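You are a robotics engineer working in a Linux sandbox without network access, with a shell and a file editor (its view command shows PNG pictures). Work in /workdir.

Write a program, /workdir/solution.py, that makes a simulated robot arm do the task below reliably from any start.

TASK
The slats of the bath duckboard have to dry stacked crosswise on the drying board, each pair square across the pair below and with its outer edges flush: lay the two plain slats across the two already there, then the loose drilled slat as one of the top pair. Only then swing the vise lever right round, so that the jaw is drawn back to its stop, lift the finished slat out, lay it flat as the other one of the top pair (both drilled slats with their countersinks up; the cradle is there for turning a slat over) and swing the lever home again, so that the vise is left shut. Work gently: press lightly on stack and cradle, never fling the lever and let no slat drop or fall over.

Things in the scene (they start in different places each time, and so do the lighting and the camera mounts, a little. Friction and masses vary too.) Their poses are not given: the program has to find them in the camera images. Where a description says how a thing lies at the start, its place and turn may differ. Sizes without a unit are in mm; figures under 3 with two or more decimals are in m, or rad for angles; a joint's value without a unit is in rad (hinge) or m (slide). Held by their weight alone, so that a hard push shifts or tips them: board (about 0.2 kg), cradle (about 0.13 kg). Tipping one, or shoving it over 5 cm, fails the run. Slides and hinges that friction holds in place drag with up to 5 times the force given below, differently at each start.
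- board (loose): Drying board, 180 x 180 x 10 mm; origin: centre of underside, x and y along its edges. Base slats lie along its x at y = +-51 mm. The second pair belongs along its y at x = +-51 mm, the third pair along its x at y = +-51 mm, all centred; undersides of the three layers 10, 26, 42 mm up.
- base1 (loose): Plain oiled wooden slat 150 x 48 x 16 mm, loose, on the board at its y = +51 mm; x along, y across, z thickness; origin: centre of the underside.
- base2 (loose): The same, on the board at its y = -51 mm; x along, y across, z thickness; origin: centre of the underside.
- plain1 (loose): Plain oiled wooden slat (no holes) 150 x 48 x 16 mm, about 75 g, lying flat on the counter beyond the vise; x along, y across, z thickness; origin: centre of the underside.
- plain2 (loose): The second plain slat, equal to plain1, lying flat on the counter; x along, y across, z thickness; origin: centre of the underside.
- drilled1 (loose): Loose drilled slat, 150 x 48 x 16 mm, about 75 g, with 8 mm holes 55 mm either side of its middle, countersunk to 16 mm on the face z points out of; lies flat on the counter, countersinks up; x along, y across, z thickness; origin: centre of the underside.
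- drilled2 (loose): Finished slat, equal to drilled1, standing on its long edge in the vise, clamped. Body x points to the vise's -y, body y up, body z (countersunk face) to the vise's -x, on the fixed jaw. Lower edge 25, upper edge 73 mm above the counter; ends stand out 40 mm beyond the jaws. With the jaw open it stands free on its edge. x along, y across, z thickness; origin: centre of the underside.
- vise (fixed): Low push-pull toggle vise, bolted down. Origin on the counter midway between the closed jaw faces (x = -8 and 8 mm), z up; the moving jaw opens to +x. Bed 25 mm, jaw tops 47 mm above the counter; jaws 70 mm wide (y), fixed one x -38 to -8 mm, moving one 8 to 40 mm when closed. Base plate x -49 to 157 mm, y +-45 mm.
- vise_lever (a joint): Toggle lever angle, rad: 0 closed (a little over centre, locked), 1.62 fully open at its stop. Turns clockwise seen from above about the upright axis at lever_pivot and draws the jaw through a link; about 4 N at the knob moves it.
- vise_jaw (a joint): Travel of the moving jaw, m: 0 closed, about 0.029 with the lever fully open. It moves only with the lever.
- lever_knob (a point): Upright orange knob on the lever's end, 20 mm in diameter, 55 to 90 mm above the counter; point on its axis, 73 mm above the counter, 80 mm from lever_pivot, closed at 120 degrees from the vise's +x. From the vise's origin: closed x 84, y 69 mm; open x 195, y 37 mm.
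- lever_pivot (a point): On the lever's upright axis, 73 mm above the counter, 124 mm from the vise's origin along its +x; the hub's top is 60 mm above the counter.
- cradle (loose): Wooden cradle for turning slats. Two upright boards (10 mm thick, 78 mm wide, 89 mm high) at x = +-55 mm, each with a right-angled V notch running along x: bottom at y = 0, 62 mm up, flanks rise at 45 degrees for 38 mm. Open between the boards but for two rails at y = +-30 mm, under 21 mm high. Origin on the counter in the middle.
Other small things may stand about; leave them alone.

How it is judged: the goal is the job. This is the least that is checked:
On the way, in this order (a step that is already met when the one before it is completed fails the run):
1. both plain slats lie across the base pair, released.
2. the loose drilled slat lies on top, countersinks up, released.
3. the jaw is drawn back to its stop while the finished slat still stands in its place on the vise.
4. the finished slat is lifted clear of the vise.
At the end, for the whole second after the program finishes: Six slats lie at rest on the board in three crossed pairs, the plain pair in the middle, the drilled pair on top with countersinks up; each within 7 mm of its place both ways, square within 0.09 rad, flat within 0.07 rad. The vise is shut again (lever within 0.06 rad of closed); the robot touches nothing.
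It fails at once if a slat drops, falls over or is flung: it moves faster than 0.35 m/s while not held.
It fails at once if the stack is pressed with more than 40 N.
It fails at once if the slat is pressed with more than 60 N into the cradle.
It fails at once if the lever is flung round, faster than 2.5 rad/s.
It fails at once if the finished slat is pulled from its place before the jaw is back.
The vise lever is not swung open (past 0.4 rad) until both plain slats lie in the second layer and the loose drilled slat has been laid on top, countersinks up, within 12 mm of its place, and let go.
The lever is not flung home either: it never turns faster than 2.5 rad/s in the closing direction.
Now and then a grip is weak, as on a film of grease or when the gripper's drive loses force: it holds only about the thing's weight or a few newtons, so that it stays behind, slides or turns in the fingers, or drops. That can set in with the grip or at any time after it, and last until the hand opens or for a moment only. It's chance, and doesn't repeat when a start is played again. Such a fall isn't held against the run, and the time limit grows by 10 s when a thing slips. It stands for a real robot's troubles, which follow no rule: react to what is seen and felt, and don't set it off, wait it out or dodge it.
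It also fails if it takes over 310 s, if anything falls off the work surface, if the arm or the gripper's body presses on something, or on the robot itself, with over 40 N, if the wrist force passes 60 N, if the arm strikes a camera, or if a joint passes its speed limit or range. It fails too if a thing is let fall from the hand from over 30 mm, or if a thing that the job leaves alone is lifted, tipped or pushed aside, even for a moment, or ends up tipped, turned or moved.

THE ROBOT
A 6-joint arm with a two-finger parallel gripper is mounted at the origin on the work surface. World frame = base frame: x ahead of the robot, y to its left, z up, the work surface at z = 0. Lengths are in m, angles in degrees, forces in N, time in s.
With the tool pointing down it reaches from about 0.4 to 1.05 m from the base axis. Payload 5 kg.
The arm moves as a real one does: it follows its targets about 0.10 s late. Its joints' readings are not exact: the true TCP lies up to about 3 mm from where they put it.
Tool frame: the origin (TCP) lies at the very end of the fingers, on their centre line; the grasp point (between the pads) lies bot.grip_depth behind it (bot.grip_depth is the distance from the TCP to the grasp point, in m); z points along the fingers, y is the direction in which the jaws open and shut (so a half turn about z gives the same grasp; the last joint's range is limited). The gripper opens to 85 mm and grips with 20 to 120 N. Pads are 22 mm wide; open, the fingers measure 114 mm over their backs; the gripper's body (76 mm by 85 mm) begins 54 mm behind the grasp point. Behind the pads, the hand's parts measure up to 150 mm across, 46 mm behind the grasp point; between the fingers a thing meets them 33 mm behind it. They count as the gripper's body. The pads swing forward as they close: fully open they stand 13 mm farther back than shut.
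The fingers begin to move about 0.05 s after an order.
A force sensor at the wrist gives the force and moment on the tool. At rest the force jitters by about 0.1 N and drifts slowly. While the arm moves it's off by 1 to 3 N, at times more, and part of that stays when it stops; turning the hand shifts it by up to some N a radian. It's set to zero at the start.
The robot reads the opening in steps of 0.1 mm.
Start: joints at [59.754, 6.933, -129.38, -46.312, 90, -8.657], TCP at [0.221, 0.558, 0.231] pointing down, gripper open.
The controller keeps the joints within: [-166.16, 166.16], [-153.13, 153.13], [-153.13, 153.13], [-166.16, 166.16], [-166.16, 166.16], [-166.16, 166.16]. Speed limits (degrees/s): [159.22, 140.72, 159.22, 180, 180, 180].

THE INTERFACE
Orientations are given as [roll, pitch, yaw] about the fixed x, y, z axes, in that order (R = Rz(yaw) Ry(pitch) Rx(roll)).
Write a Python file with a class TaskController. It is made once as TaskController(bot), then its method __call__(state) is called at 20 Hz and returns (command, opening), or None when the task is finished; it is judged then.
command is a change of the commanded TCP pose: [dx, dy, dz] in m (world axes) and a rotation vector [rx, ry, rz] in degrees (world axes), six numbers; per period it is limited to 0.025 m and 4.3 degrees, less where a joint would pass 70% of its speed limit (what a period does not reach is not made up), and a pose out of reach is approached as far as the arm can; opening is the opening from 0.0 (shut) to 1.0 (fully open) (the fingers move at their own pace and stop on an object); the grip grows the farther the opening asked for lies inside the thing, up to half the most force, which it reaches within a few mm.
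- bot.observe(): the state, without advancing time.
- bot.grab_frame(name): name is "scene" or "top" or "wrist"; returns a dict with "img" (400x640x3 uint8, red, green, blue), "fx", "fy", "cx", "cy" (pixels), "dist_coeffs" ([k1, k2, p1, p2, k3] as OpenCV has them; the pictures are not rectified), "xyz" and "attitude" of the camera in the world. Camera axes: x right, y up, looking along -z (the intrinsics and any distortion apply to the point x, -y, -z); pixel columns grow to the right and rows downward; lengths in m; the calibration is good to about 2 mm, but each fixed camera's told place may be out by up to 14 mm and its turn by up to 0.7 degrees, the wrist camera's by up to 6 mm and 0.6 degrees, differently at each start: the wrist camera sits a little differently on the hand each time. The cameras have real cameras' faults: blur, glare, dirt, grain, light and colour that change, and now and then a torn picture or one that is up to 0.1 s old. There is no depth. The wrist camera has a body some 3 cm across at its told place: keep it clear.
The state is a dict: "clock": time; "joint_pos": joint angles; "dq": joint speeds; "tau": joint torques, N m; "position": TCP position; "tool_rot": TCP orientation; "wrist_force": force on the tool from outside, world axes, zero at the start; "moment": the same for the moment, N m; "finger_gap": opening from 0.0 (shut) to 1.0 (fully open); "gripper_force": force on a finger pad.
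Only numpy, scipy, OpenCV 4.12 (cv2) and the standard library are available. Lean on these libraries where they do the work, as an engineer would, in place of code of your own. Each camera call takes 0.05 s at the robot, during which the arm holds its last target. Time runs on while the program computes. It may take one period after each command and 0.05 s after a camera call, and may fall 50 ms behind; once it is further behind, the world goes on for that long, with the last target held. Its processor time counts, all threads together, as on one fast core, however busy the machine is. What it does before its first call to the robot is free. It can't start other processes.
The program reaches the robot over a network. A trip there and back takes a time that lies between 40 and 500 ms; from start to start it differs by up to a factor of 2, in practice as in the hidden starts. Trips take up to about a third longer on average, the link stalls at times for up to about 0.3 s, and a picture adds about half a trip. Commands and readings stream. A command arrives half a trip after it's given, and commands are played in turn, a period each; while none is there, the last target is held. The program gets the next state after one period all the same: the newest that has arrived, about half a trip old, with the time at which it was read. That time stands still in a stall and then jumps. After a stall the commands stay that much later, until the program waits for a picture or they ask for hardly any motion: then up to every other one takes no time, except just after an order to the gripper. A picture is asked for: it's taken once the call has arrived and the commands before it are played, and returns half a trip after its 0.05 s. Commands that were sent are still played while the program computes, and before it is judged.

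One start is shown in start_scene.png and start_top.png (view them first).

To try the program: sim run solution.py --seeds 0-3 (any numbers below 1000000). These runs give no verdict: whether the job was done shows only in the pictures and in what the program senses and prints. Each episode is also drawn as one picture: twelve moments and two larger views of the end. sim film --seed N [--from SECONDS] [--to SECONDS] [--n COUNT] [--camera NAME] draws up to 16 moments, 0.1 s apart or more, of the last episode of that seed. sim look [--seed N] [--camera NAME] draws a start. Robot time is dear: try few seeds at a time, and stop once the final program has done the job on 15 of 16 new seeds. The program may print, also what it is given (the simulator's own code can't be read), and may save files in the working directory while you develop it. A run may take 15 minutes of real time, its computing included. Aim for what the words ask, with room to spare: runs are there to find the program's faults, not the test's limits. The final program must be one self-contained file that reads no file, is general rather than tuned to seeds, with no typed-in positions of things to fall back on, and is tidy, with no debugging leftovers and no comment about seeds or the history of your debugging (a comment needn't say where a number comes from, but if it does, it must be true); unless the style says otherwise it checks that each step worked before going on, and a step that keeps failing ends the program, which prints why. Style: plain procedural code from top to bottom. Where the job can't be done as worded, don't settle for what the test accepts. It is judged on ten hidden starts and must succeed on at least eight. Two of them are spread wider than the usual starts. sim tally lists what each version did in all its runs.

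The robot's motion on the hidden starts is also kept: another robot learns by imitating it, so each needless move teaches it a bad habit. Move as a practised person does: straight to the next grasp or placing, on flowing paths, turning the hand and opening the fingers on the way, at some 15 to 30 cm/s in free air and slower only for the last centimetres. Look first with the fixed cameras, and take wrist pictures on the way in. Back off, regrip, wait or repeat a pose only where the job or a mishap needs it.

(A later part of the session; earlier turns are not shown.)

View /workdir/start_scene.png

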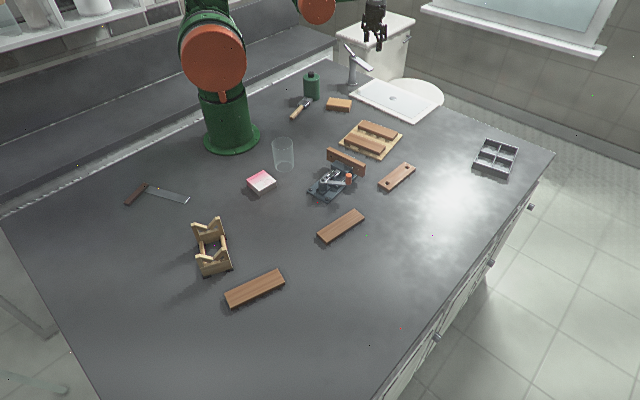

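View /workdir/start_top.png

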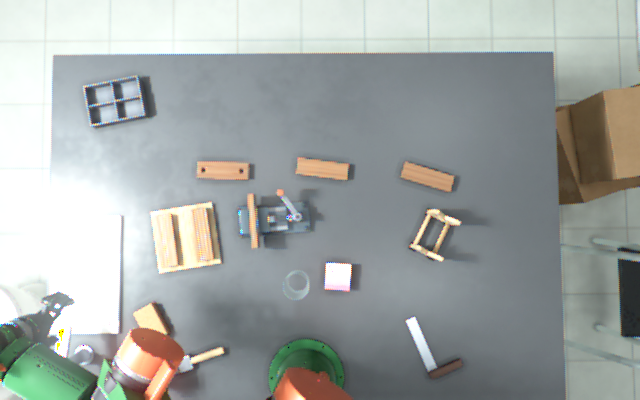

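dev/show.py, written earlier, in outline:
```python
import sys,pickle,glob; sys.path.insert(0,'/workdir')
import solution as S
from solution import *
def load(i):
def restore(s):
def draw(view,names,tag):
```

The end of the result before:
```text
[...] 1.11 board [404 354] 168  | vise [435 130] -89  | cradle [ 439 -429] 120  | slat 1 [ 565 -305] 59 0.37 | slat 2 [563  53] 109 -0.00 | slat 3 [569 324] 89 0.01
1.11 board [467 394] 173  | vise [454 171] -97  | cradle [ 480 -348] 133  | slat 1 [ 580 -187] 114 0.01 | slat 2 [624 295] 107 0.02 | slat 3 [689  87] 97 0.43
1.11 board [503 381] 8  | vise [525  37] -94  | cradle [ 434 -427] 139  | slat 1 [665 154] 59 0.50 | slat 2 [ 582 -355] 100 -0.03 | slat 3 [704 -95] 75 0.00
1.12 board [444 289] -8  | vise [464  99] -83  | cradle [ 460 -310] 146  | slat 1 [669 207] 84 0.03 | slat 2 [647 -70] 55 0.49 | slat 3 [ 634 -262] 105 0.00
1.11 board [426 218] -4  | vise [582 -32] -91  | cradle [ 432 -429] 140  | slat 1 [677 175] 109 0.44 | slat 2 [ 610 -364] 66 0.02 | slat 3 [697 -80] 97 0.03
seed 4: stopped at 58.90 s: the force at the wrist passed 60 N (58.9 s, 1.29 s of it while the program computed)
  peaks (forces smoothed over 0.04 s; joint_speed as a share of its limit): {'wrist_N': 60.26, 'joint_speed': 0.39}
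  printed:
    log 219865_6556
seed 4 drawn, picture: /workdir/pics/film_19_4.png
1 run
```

```bash
cd /workdir; python3 dev/show.py 219865
```

View /workdir/m.png

```text
0 5.1 [{'slat 3': 1.0}] 19ms mount [-0.  -1.  -4.2] [-0.1  0.  -0. ] sd [3.3 3.2 2.1] Fmax 4
1 7.2 [{'slat 3': 1.0}] 8ms mount [ 0.  -0.9 -5.8] [-0.  0. -0.] sd [1.  1.8 1.1] Fmax 2
2 9.5 [{'board': 1.0, 'slat 3': 0.87}] 20ms mount [-0.1 -0.8 -5.6] [-0.   0.1 -0. ] sd [0.9 1.8 0.9] Fmax 8
   11.7 feel True reached 1.7 mm
3 12.3 [{'slat 3': 1.0, 'board': 1.0}] 11ms mount [ 0.2 -0.7 -5.6] [ 0.   0.1 -0. ] sd [0.8 1.3 0.8] Fmax 16
   12.3 slat 3 off [ 0.7  0.4 -0. ] rot [0.000e+00 1.000e-01 1.799e+02]
4 16.3 [{'slat 1': 1.0}] 16ms mount [ 0.2 -0.7 -5.7] [ 0.   0.1 -0. ] sd [0.8 1.3 0.8] Fmax 15
5 18.3 [{'slat 1': 1.0}] 3ms mount [ 0.1 -0.6 -6.1] [ 0.1  0.1 -0. ] sd [0.8 1.2 0.7] Fmax 2
6 22.5 [{'board': 1.0, 'slat 1': 1.0}] 8ms mount [ 0.2 -0.8 -6.1] [ 0.1  0.1 -0.1] sd [0.6 1.2 0.7] Fmax 3
   25.0 feel True reached 2.7 mm
7 25.6 [{'slat 1': 1.0, 'board': 1.0}] 7ms mount [ 0.1 -0.9 -6. ] [ 0.1  0.  -0.1] sd [0.6 1.  0.6] Fmax 3
   25.6 slat 1 off [-0.4  0.3 -1. ] rot [-0.000e+00  1.000e-01  1.799e+02]
8 28.8 [{'slat 2': 1.0}] 15ms mount [ 0.  -0.9 -5.8] [ 0.1  0.  -0.1] sd [0.6 1.  0.6] Fmax 2
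9 30.7 [{'slat 2': 1.0}] 3ms mount [ 0.1 -0.8 -5.7] [ 0.1  0.  -0.2] sd [0.6 1.  0.6] Fmax 2
10 34.3 [{'board': 0.99, 'slat 2': 0.78}] 11ms mount [-0.9 -1.  -5.6] [ 0.1 -0.1 -0.1] sd [0.5 0.8 0.5] Fmax 10
   36.1 feel True reached -0.2 mm
11 36.7 [{'slat 2': 0.96, 'board': 0.99}] 12ms mount [-1.1 -1.  -5.6] [ 0.1 -0.1 -0.1] sd [0.5 0.8 0.5] Fmax 11
   36.7 slat 2 off [-0.3 -0.7  2.2] rot [-0.  -0.2 -0.1]
12 40.2 [{'vise': 0.15}] 19ms mount [-1.1 -1.  -5.6] [ 0.1 -0.1 -0.1] sd [0.5 0.8 0.5] Fmax 4
13 40.7 [{'vise': 0.15}] 18ms mount [-1.1 -1.  -5.6] [ 0.1 -0.1 -0.1] sd [0.5 0.8 0.5] Fmax 2
14 41.9 [{'vise': 0.65}] 27ms mount [-1.1 -1.  -5.6] [ 0.1 -0.1 -0.1] sd [0.5 0.8 0.5] Fmax 2
   47.3 feel True reached 0.0 mm
15 47.9 [{'knob': 0.0}] 0ms mount [-1.1 -1.  -5.6] [ 0.1 -0.1 -0.1] sd [0.5 0.8 0.5] Fmax 42
16 48.4 [{'knob': 0.0}] 4ms mount [-1.1 -1.  -5.6] [ 0.1 -0.1 -0.1] sd [0.5 0.8 0.5] Fmax 35
17 50.7 [{'finished slat': 0.92}] 8ms mount [-1.1 -0.9 -5.6] [ 0.1 -0.  -0.2] sd [0.4 0.7 0.5] Fmax 4
18 52.6 [{'finished slat': 0.95}] 4ms mount [-1.1 -0.9 -5.6] [ 0.1 -0.  -0.2] sd [0.4 0.7 0.5] Fmax 3
19 55.6 [{'cradle': 0.91, 'finished slat': 1.0}] 24ms mount [-1.  -0.9 -5.6] [ 0.  -0.  -0.3] sd [0.4 0.7 0.5] Fmax 4
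   57.2 feel True reached -1.1 mm
   57.3 finished slat off [-105.4  705.5   36. ] rot [ 45.1  -0.  -40.7]
```

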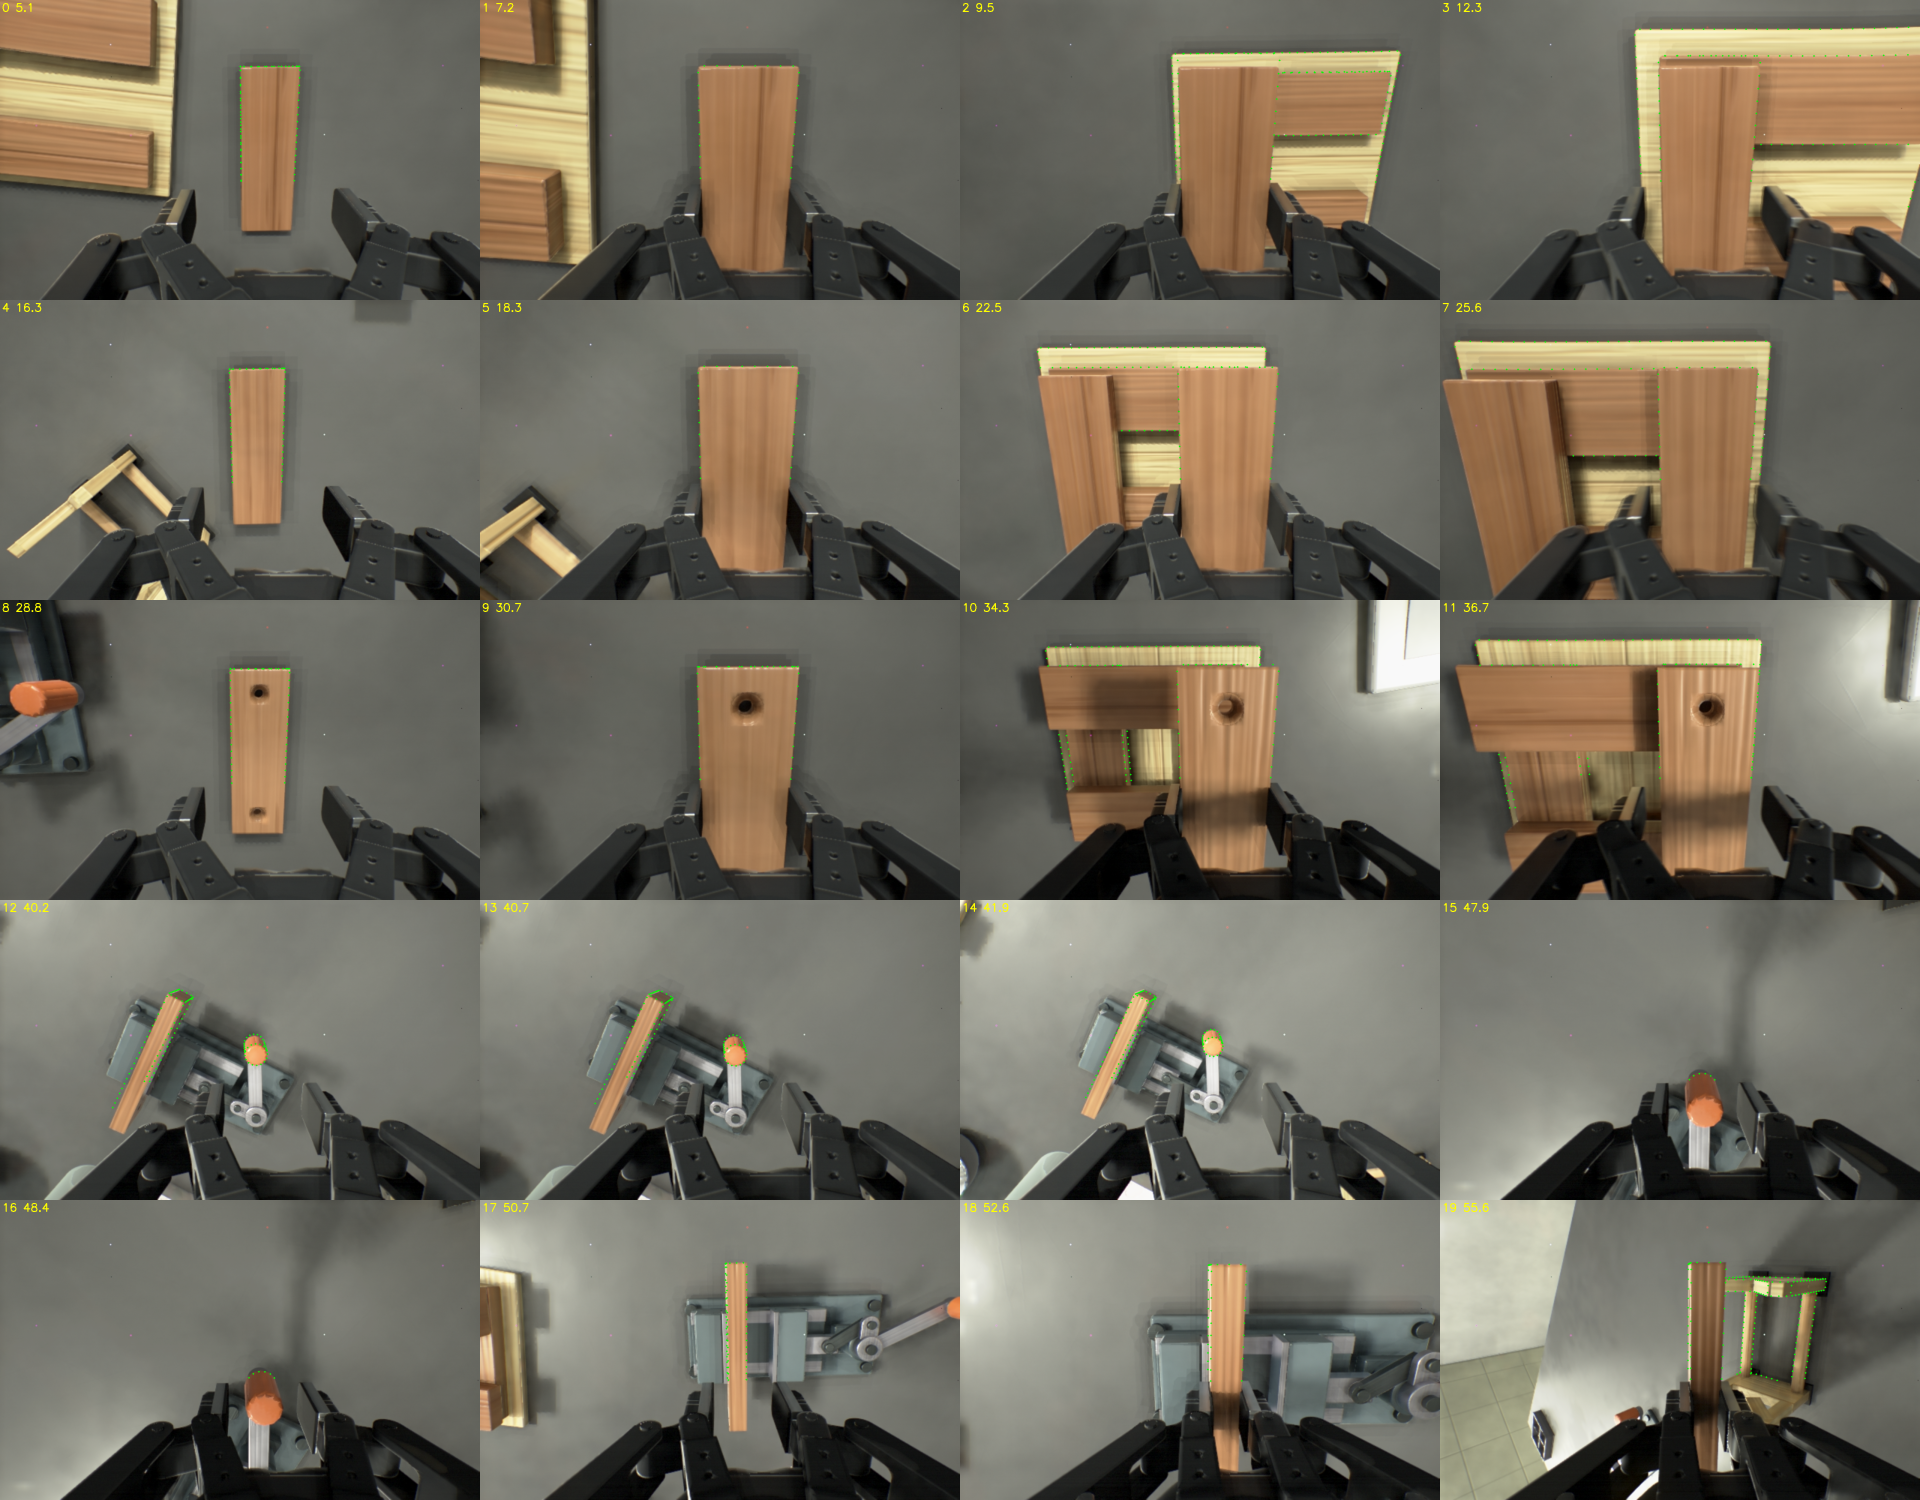

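```bash
cd /workdir; python3 dev/show.py 219865 12 14 17 19 >/dev/null; cat > dev/trace.py <<'E'
from show import *
L=load(sys.argv[1]); a,b=map(float,sys.argv[2:4]); n=int(sys.argv[4]) if len(sys.argv)>4 else 1
for e in [e for e in L if e[0]=='st' and a<=e[1]['clock']<=b][::n]:
    s=e[1]; R=pose((0,0,0),s['tool_rot'])[:3,:3]
    print('%.2f'%s['clock'],s['position']*1000,'err',(e[2][:3,3]-s['position'])*1000,s['tool_rot'],'Ftool',s['wrist_force']@R,'gap %.1f/%.1f %.0fN'%(s['finger_gap']*85,e[3]*1000,s['gripper_force']))
E
cd dev; python3 trace.py 219865 43 48.5 2;  python3 trace.py 219865 56.5 57.6
```

View /workdir/m.png

```text
43.03 [569.7 -61.  106.1] err [  1.2  -1.3 -29.4] [-179.8    0.2   30.8] Ftool [ 0.1 -1.2  0.2] gap 45.1/45.0 0N
43.13 [568.3 -60.6  91.8] err [  2.6  -1.7 -18.9] [-179.6    0.3   30.8] Ftool [ 0.7 -1.   0.4] gap 45.1/45.0 0N
43.23 [567.3 -60.4  81.5] err [  3.6  -1.9 -11. ] [-179.6    0.4   30.9] Ftool [-0.4 -1.1  0.8] gap 45.1/45.0 0N
43.33 [567.5 -60.6  73.6] err [ 3.4 -1.8 -4.5] [-179.6    0.3   30.9] Ftool [ 0.4 -0.9  1. ] gap 45.1/45.0 0N
43.42 [568.8 -61.1  71.4] err [ 2.1 -1.2 -2.6] [-179.7    0.2   30.9] Ftool [ 0.1 -1.  -0. ] gap 45.1/45.0 0N
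43.52 [570.8 -61.8  71.4] err [ 0.2 -0.6 -2.6] [-180.    -0.    30.9] Ftool [ 0.6 -0.8 -0.1] gap 45.1/18.0 0N
43.63 [571.7 -62.1  71.4] err [-0.7 -0.2 -2.6] [179.9  -0.2  30.9] Ftool [ 0.5 -1.2 -0.3] gap 45.1/18.0 0N
43.73 [571.5 -62.1  70.6] err [-0.6 -0.2 -1.8] [179.9  -0.1  30.9] Ftool [ 0.9 -1.  -0.1] gap 43.6/18.0 0N
43.83 [571.3 -62.   70. ] err [-0.4 -0.3 -1.2] [180.   -0.1  30.9] Ftool [ 0.8 -0.8  0.1] gap 30.6/18.0 0N
43.93 [571.5 -62.3  70. ] err [-0.5 -0.2 -1.2] [179.9  -0.1  30.9] Ftool [-3.3  3.6 -0.3] gap 18.8/18.0 34N
44.02 [571.5 -62.3  70. ] err [-0.1 -0.9 -1.2] [179.9  -0.1  30.9] Ftool [-1.9 -1.8 -2.3] gap 18.8/18.0 35N
44.12 [571.5 -62.3  69.9] err [ 0.9 -2.9 -1.2] [179.9  -0.1  30.9] Ftool [-1.  -1.4 -8. ] gap 18.8/18.0 35N
44.23 [571.5 -62.3  69.9] err [ 2.3 -6.1 -1.2] [179.9  -0.1  30.9] Ftool [-1.5 -1.9 -8.4] gap 18.8/18.0 35N
44.33 [571.7 -62.6  70. ] err [  3.8 -10.2  -1.2] [179.9  -0.1  30.5] Ftool [-3.  -2.4 -3.5] gap 18.8/18.0 35N
44.42 [572.4 -63.9  70. ] err [  5.  -14.6  -1.2] [179.9  -0.1  29.3] Ftool [ 0.8 -1.5 -4.8] gap 18.8/18.0 35N
44.52 [573.9 -66.6  70. ] err [  5.3 -18.5  -1.2] [179.9  -0.2  27.1] Ftool [ 3.  -1.  -3.8] gap 18.8/18.0 35N
44.63 [575.9 -70.7  70.1] err [  4.6 -21.2  -1.3] [180.   -0.2  23.8] Ftool [ 8.9 -0.1  0.5] gap 18.8/18.0 35N
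44.73 [578.1 -75.7  70.1] err [  3.2 -23.1  -1.4] [-180.    -0.2   19.8] Ftool [14.3 -0.4  4.3] gap 18.7/18.0 34N
44.83 [580.2 -81.9  70.2] err [  1.2 -23.8  -1.4] [-180.    -0.3   15.1] Ftool [16.6 -1.9  5.9] gap 18.7/18.0 34N
44.92 [581.7 -88.1  70.2] err [ -0.9 -24.5  -1.5] [-179.9   -0.3   10.6] Ftool [18.2 -2.9  6.7] gap 18.7/18.0 34N
45.03 [582.9 -95.7  70.3] err [ -3.2 -23.8  -1.5] [-179.9   -0.3    5.1] Ftool [22.3 -3.  10.2] gap 18.7/18.0 34N
45.11 [ 583.3 -100.9   70.3] err [ -5.3 -25.2  -1.6] [-179.9   -0.3    1.4] Ftool [25.9 -2.7 13.1] gap 18.7/18.0 34N
45.22 [ 583.3 -108.5   70.4] err [ -7.5 -24.1  -1.6] [-179.9   -0.3   -4.1] Ftool [29.6 -3.  16.8] gap 18.7/18.0 34N
45.33 [ 582.5 -116.7   70.4] err [ -9.5 -22.3  -1.7] [-179.9   -0.3   -9.9] Ftool [34.4 -3.5 20.3] gap 18.7/18.0 33N
45.43 [ 581.1 -123.7   70.5] err [-11.6 -21.3  -1.7] [-179.9   -0.3  -14.9] Ftool [35.1 -3.9 22.2] gap 18.7/18.0 33N
45.53 [ 579.4 -130.6   70.3] err [-13.7 -20.1  -1.6] [-179.8   -0.3  -20. ] Ftool [19.1 -3.6 13.3] gap 18.7/18.0 34N
45.63 [ 576.9 -137.3   70.2] err [-15.6 -18.8  -1.4] [-179.9   -0.3  -25. ] Ftool [14.2 -3.4  0.9] gap 18.7/18.0 35N
45.73 [ 573.7 -143.6   70.2] err [-17.2 -17.4  -1.4] [-179.9   -0.3  -30. ] Ftool [18.5 -3.9  3.1] gap 18.7/18.0 35N
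45.82 [ 570.7 -148.7   70.2] err [-18.9 -16.6  -1.5] [-179.9   -0.3  -34.2] Ftool [21.2 -4.3  5.3] gap 18.7/18.0 35N
45.92 [ 566.1 -155.    70.3] err [-18.3 -13.5  -1.5] [-179.9   -0.3  -39.6] Ftool [22.5 -5.2  7.3] gap 18.7/18.0 35N
46.02 [ 561.4 -160.4   70.3] err [-16.7 -10.5  -1.5] [-179.9   -0.3  -44.6] Ftool [23.7 -4.8  7.9] gap 18.7/18.0 35N
46.13 [ 556.1 -165.6   70.2] err [-13.5  -6.8  -1.5] [-179.9   -0.3  -49.8] Ftool [23.1 -4.7  7.2] gap 18.7/18.0 35N
46.22 [ 552.3 -168.7   70.2] err [-10.9  -4.4  -1.5] [-179.9   -0.2  -53.2] Ftool [21.1 -5.1  6.1] gap 18.7/18.0 35N
46.33 [ 548.  -171.9   70.2] err [-6.9 -1.4 -1.4] [-179.9   -0.2  -56.9] Ftool [16.9 -5.1  2.7] gap 18.7/18.0 35N
46.43 [ 545.4 -173.6   70.1] err [-4.3  0.3 -1.4] [-179.9   -0.2  -59.1] Ftool [14.8 -5.2  1.8] gap 18.7/18.0 35N
46.53 [ 543.9 -174.6   70.1] err [-3.   1.1 -1.4] [-179.9   -0.2  -60.4] Ftool [14.1 -5.3  0.3] gap 18.7/18.0 36N
46.62 [ 543.3 -174.9   70.1] err [-2.9  1.2 -1.4] [-179.9   -0.2  -60.9] Ftool [14.2 -5.4  0.4] gap 18.7/18.0 36N
46.73 [ 543.3 -174.9   70.1] err [-3.3  1.  -1.4] [-179.9   -0.2  -61. ] Ftool [13.9 -5.   0.6] gap 18.7/18.0 36N
46.83 [ 543.3 -174.9   70.1] err [-3.3  1.  -1.4] [-179.9   -0.2  -61. ] Ftool [13.6 -5.5  1.5] gap 18.7/18.0 36N
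46.92 [ 543.1 -175.    70.1] err [-3.3  1.  -1.4] [-179.9   -0.2  -61. ] Ftool [14.2 -5.9  0.8] gap 18.7/18.0 36N
47.03 [ 542.6 -175.3   70.1] err [-3.3  1.  -1.4] [-179.9   -0.2  -61.1] Ftool [15.1 -7.3  1.1] gap 18.7/18.0 36N
47.12 [ 542.4 -175.4   70.2] err [-3.3  1.  -1.4] [-179.9   -0.2  -61.1] Ftool [15.6 -7.4  2.3] gap 18.7/18.0 35N
47.23 [ 542.3 -175.5   70.2] err [-2.   1.7 -1.4] [-179.9   -0.2  -61.1] Ftool [ 15.2 -10.8   4. ] gap 18.7/18.0 35N
47.33 [ 542.2 -175.5   70.2] err [-1.9  1.7 -1.5] [-179.8   -0.2  -61.1] Ftool [ 17.8 -17.3   8.4] gap 18.7/40.0 35N
47.43 [ 542.1 -175.5   70.3] err [-1.8  1.7 -1.5] [-179.8   -0.2  -61.1] Ftool [ 21.1 -23.1  13.5] gap 18.7/40.0 35N
47.53 [ 542.1 -175.4   70.3] err [-1.8  1.7 -1.5] [-179.8   -0.2  -61.1] Ftool [ 22.5 -21.2  17.4] gap 19.2/40.0 19N
47.98 [ 540.5 -173.6   69. ] err [-0.2 -0.2 -0.2] [-180.    -0.   -60.9] Ftool [-1.4 -2.9  0.1] gap 40.0/40.0 0N
48.41 [ 540.5 -173.5   69.3] err [-0.2 -0.3  0.2] [-180.    -0.   -60.9] Ftool [-1.4 -2.7  0. ] gap 40.0/40.0 0N
56.50 [ 476.3 -424.5  120.9] err [  3.2   2.3 -27.2] [-134.9   -0.3  -49.5] Ftool [-1.1 -0.6  1.7] gap 14.2/6.0 64N
56.55 [ 477.2 -423.6  114.4] err [  2.2   1.4 -22. ] [-134.9   -0.2  -49.5] Ftool [-0.9 -0.4  0.8] gap 14.2/6.0 64N
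56.60 [ 477.9 -422.7  108.2] err [  1.6   0.5 -16.6] [-134.8   -0.2  -49.5] Ftool [-0.8 -0.5  1.8] gap 14.2/6.0 64N
56.64 [ 478.3 -422.   103.4] err [  1.2  -0.2 -12.4] [-134.8   -0.1  -49.6] Ftool [-0.5 -0.6  1.7] gap 14.2/6.0 64N
56.69 [ 478.5 -421.2   98.5] err [ 0.9 -1.  -7.7] [-134.8   -0.   -49.6] Ftool [-0.9  0.1  2.2] gap 14.2/6.0 64N
56.74 [ 478.6 -420.7   94.7] err [ 0.8 -1.6 -4.1] [-134.8    0.   -49.6] Ftool [-0.9 -0.6  2.7] gap 14.2/6.0 64N
56.80 [ 478.7 -420.5   92.1] err [ 0.8 -1.7 -1.5] [-134.8   -0.   -49.6] Ftool [-1.  -1.   0.7] gap 14.2/6.0 64N
56.83 [ 478.9 -420.7   91.6] err [ 0.6 -1.6 -1.2] [-134.8   -0.1  -49.6] Ftool [ -4.8 -11.3 -11. ] gap 14.2/6.0 66N
56.88 [ 479.3 -421.    91.6] err [ 0.1 -1.2 -1.5] [-134.7   -0.2  -49.6] Ftool [-2.  -3.7 -0.9] gap 14.2/6.0 65N
56.93 [ 479.5 -421.3   91.8] err [-0.  -0.9 -2. ] [-134.7   -0.3  -49.6] Ftool [-1.7 -2.4  0.1] gap 14.2/6.0 65N
56.99 [ 479.6 -421.6   92. ] err [-0.1 -0.6 -2.5] [-134.8   -0.4  -49.6] Ftool [-1.6 -1.8  1.1] gap 14.2/6.0 64N
57.05 [ 479.6 -421.8   92.1] err [-0.1 -0.4 -2.8] [-134.8   -0.4  -49.6] Ftool [-1.2 -1.5  1.2] gap 14.2/6.0 64N
57.09 [ 479.6 -421.9   92.2] err [-0.1 -0.4 -3.1] [-134.8   -0.4  -49.6] Ftool [-1.7 -1.8  1.2] gap 14.2/6.0 64N
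57.14 [ 479.6 -421.9   92.1] err [-0.2 -0.3 -3.2] [-134.8   -0.4  -49.6] Ftool [-1.8 -2.4  0.8] gap 14.2/6.0 64N
57.20 [ 479.8 -422.    92. ] err [-0.3 -0.2 -1.7] [-134.8   -0.4  -49.6] Ftool [-2.  -3.6 -0.5] gap 14.2/6.0 65N
57.25 [ 479.9 -422.1   91.7] err [-0.4 -0.1 -1.4] [-134.8   -0.5  -49.6] Ftool [-2.7 -8.6 -3.6] gap 14.2/34.0 65N
57.30 [ 480.1 -422.3   91.5] err [-0.6  0.1 -1.3] [-134.8   -0.5  -49.6] Ftool [ -6.6 -15.8 -13.8] gap 14.2/34.0 66N
57.34 [ 480.3 -422.5   91.5] err [-0.8  0.3 -1.3] [-134.8   -0.5  -49.6] Ftool [ -6.5 -16.7 -14.4] gap 14.2/34.0 67N
57.40 [ 480.5 -422.8   91.5] err [-1.1  0.5 -1.3] [-134.8   -0.6  -49.6] Ftool [ -7.5 -19.2 -17.4] gap 14.2/34.0 67N
57.45 [ 480.6 -422.9   91.5] err [-1.2  0.6 -1.3] [-134.8   -0.6  -49.6] Ftool [ -7.9 -20.  -18.8] gap 14.2/34.0 67N
57.50 [ 480.6 -422.9   91.5] err [-1.2  0.6 -1.4] [-134.8   -0.6  -49.6] Ftool [ -0.5 -11.4  -6.8] gap 14.8/34.0 45N
57.54 [ 480.2 -422.7   91.1] err [-0.8  0.4 -1.1] [-134.8   -0.5  -49.6] Ftool [-0.9 -1.6  1. ] gap 20.2/34.0 0N
57.60 [ 479.9 -422.5   90.7] err [-0.4  0.2 -0.9] [-134.9   -0.4  -49.6] Ftool [-0.9 -1.2  0.9] gap 28.7/34.0 0N
```

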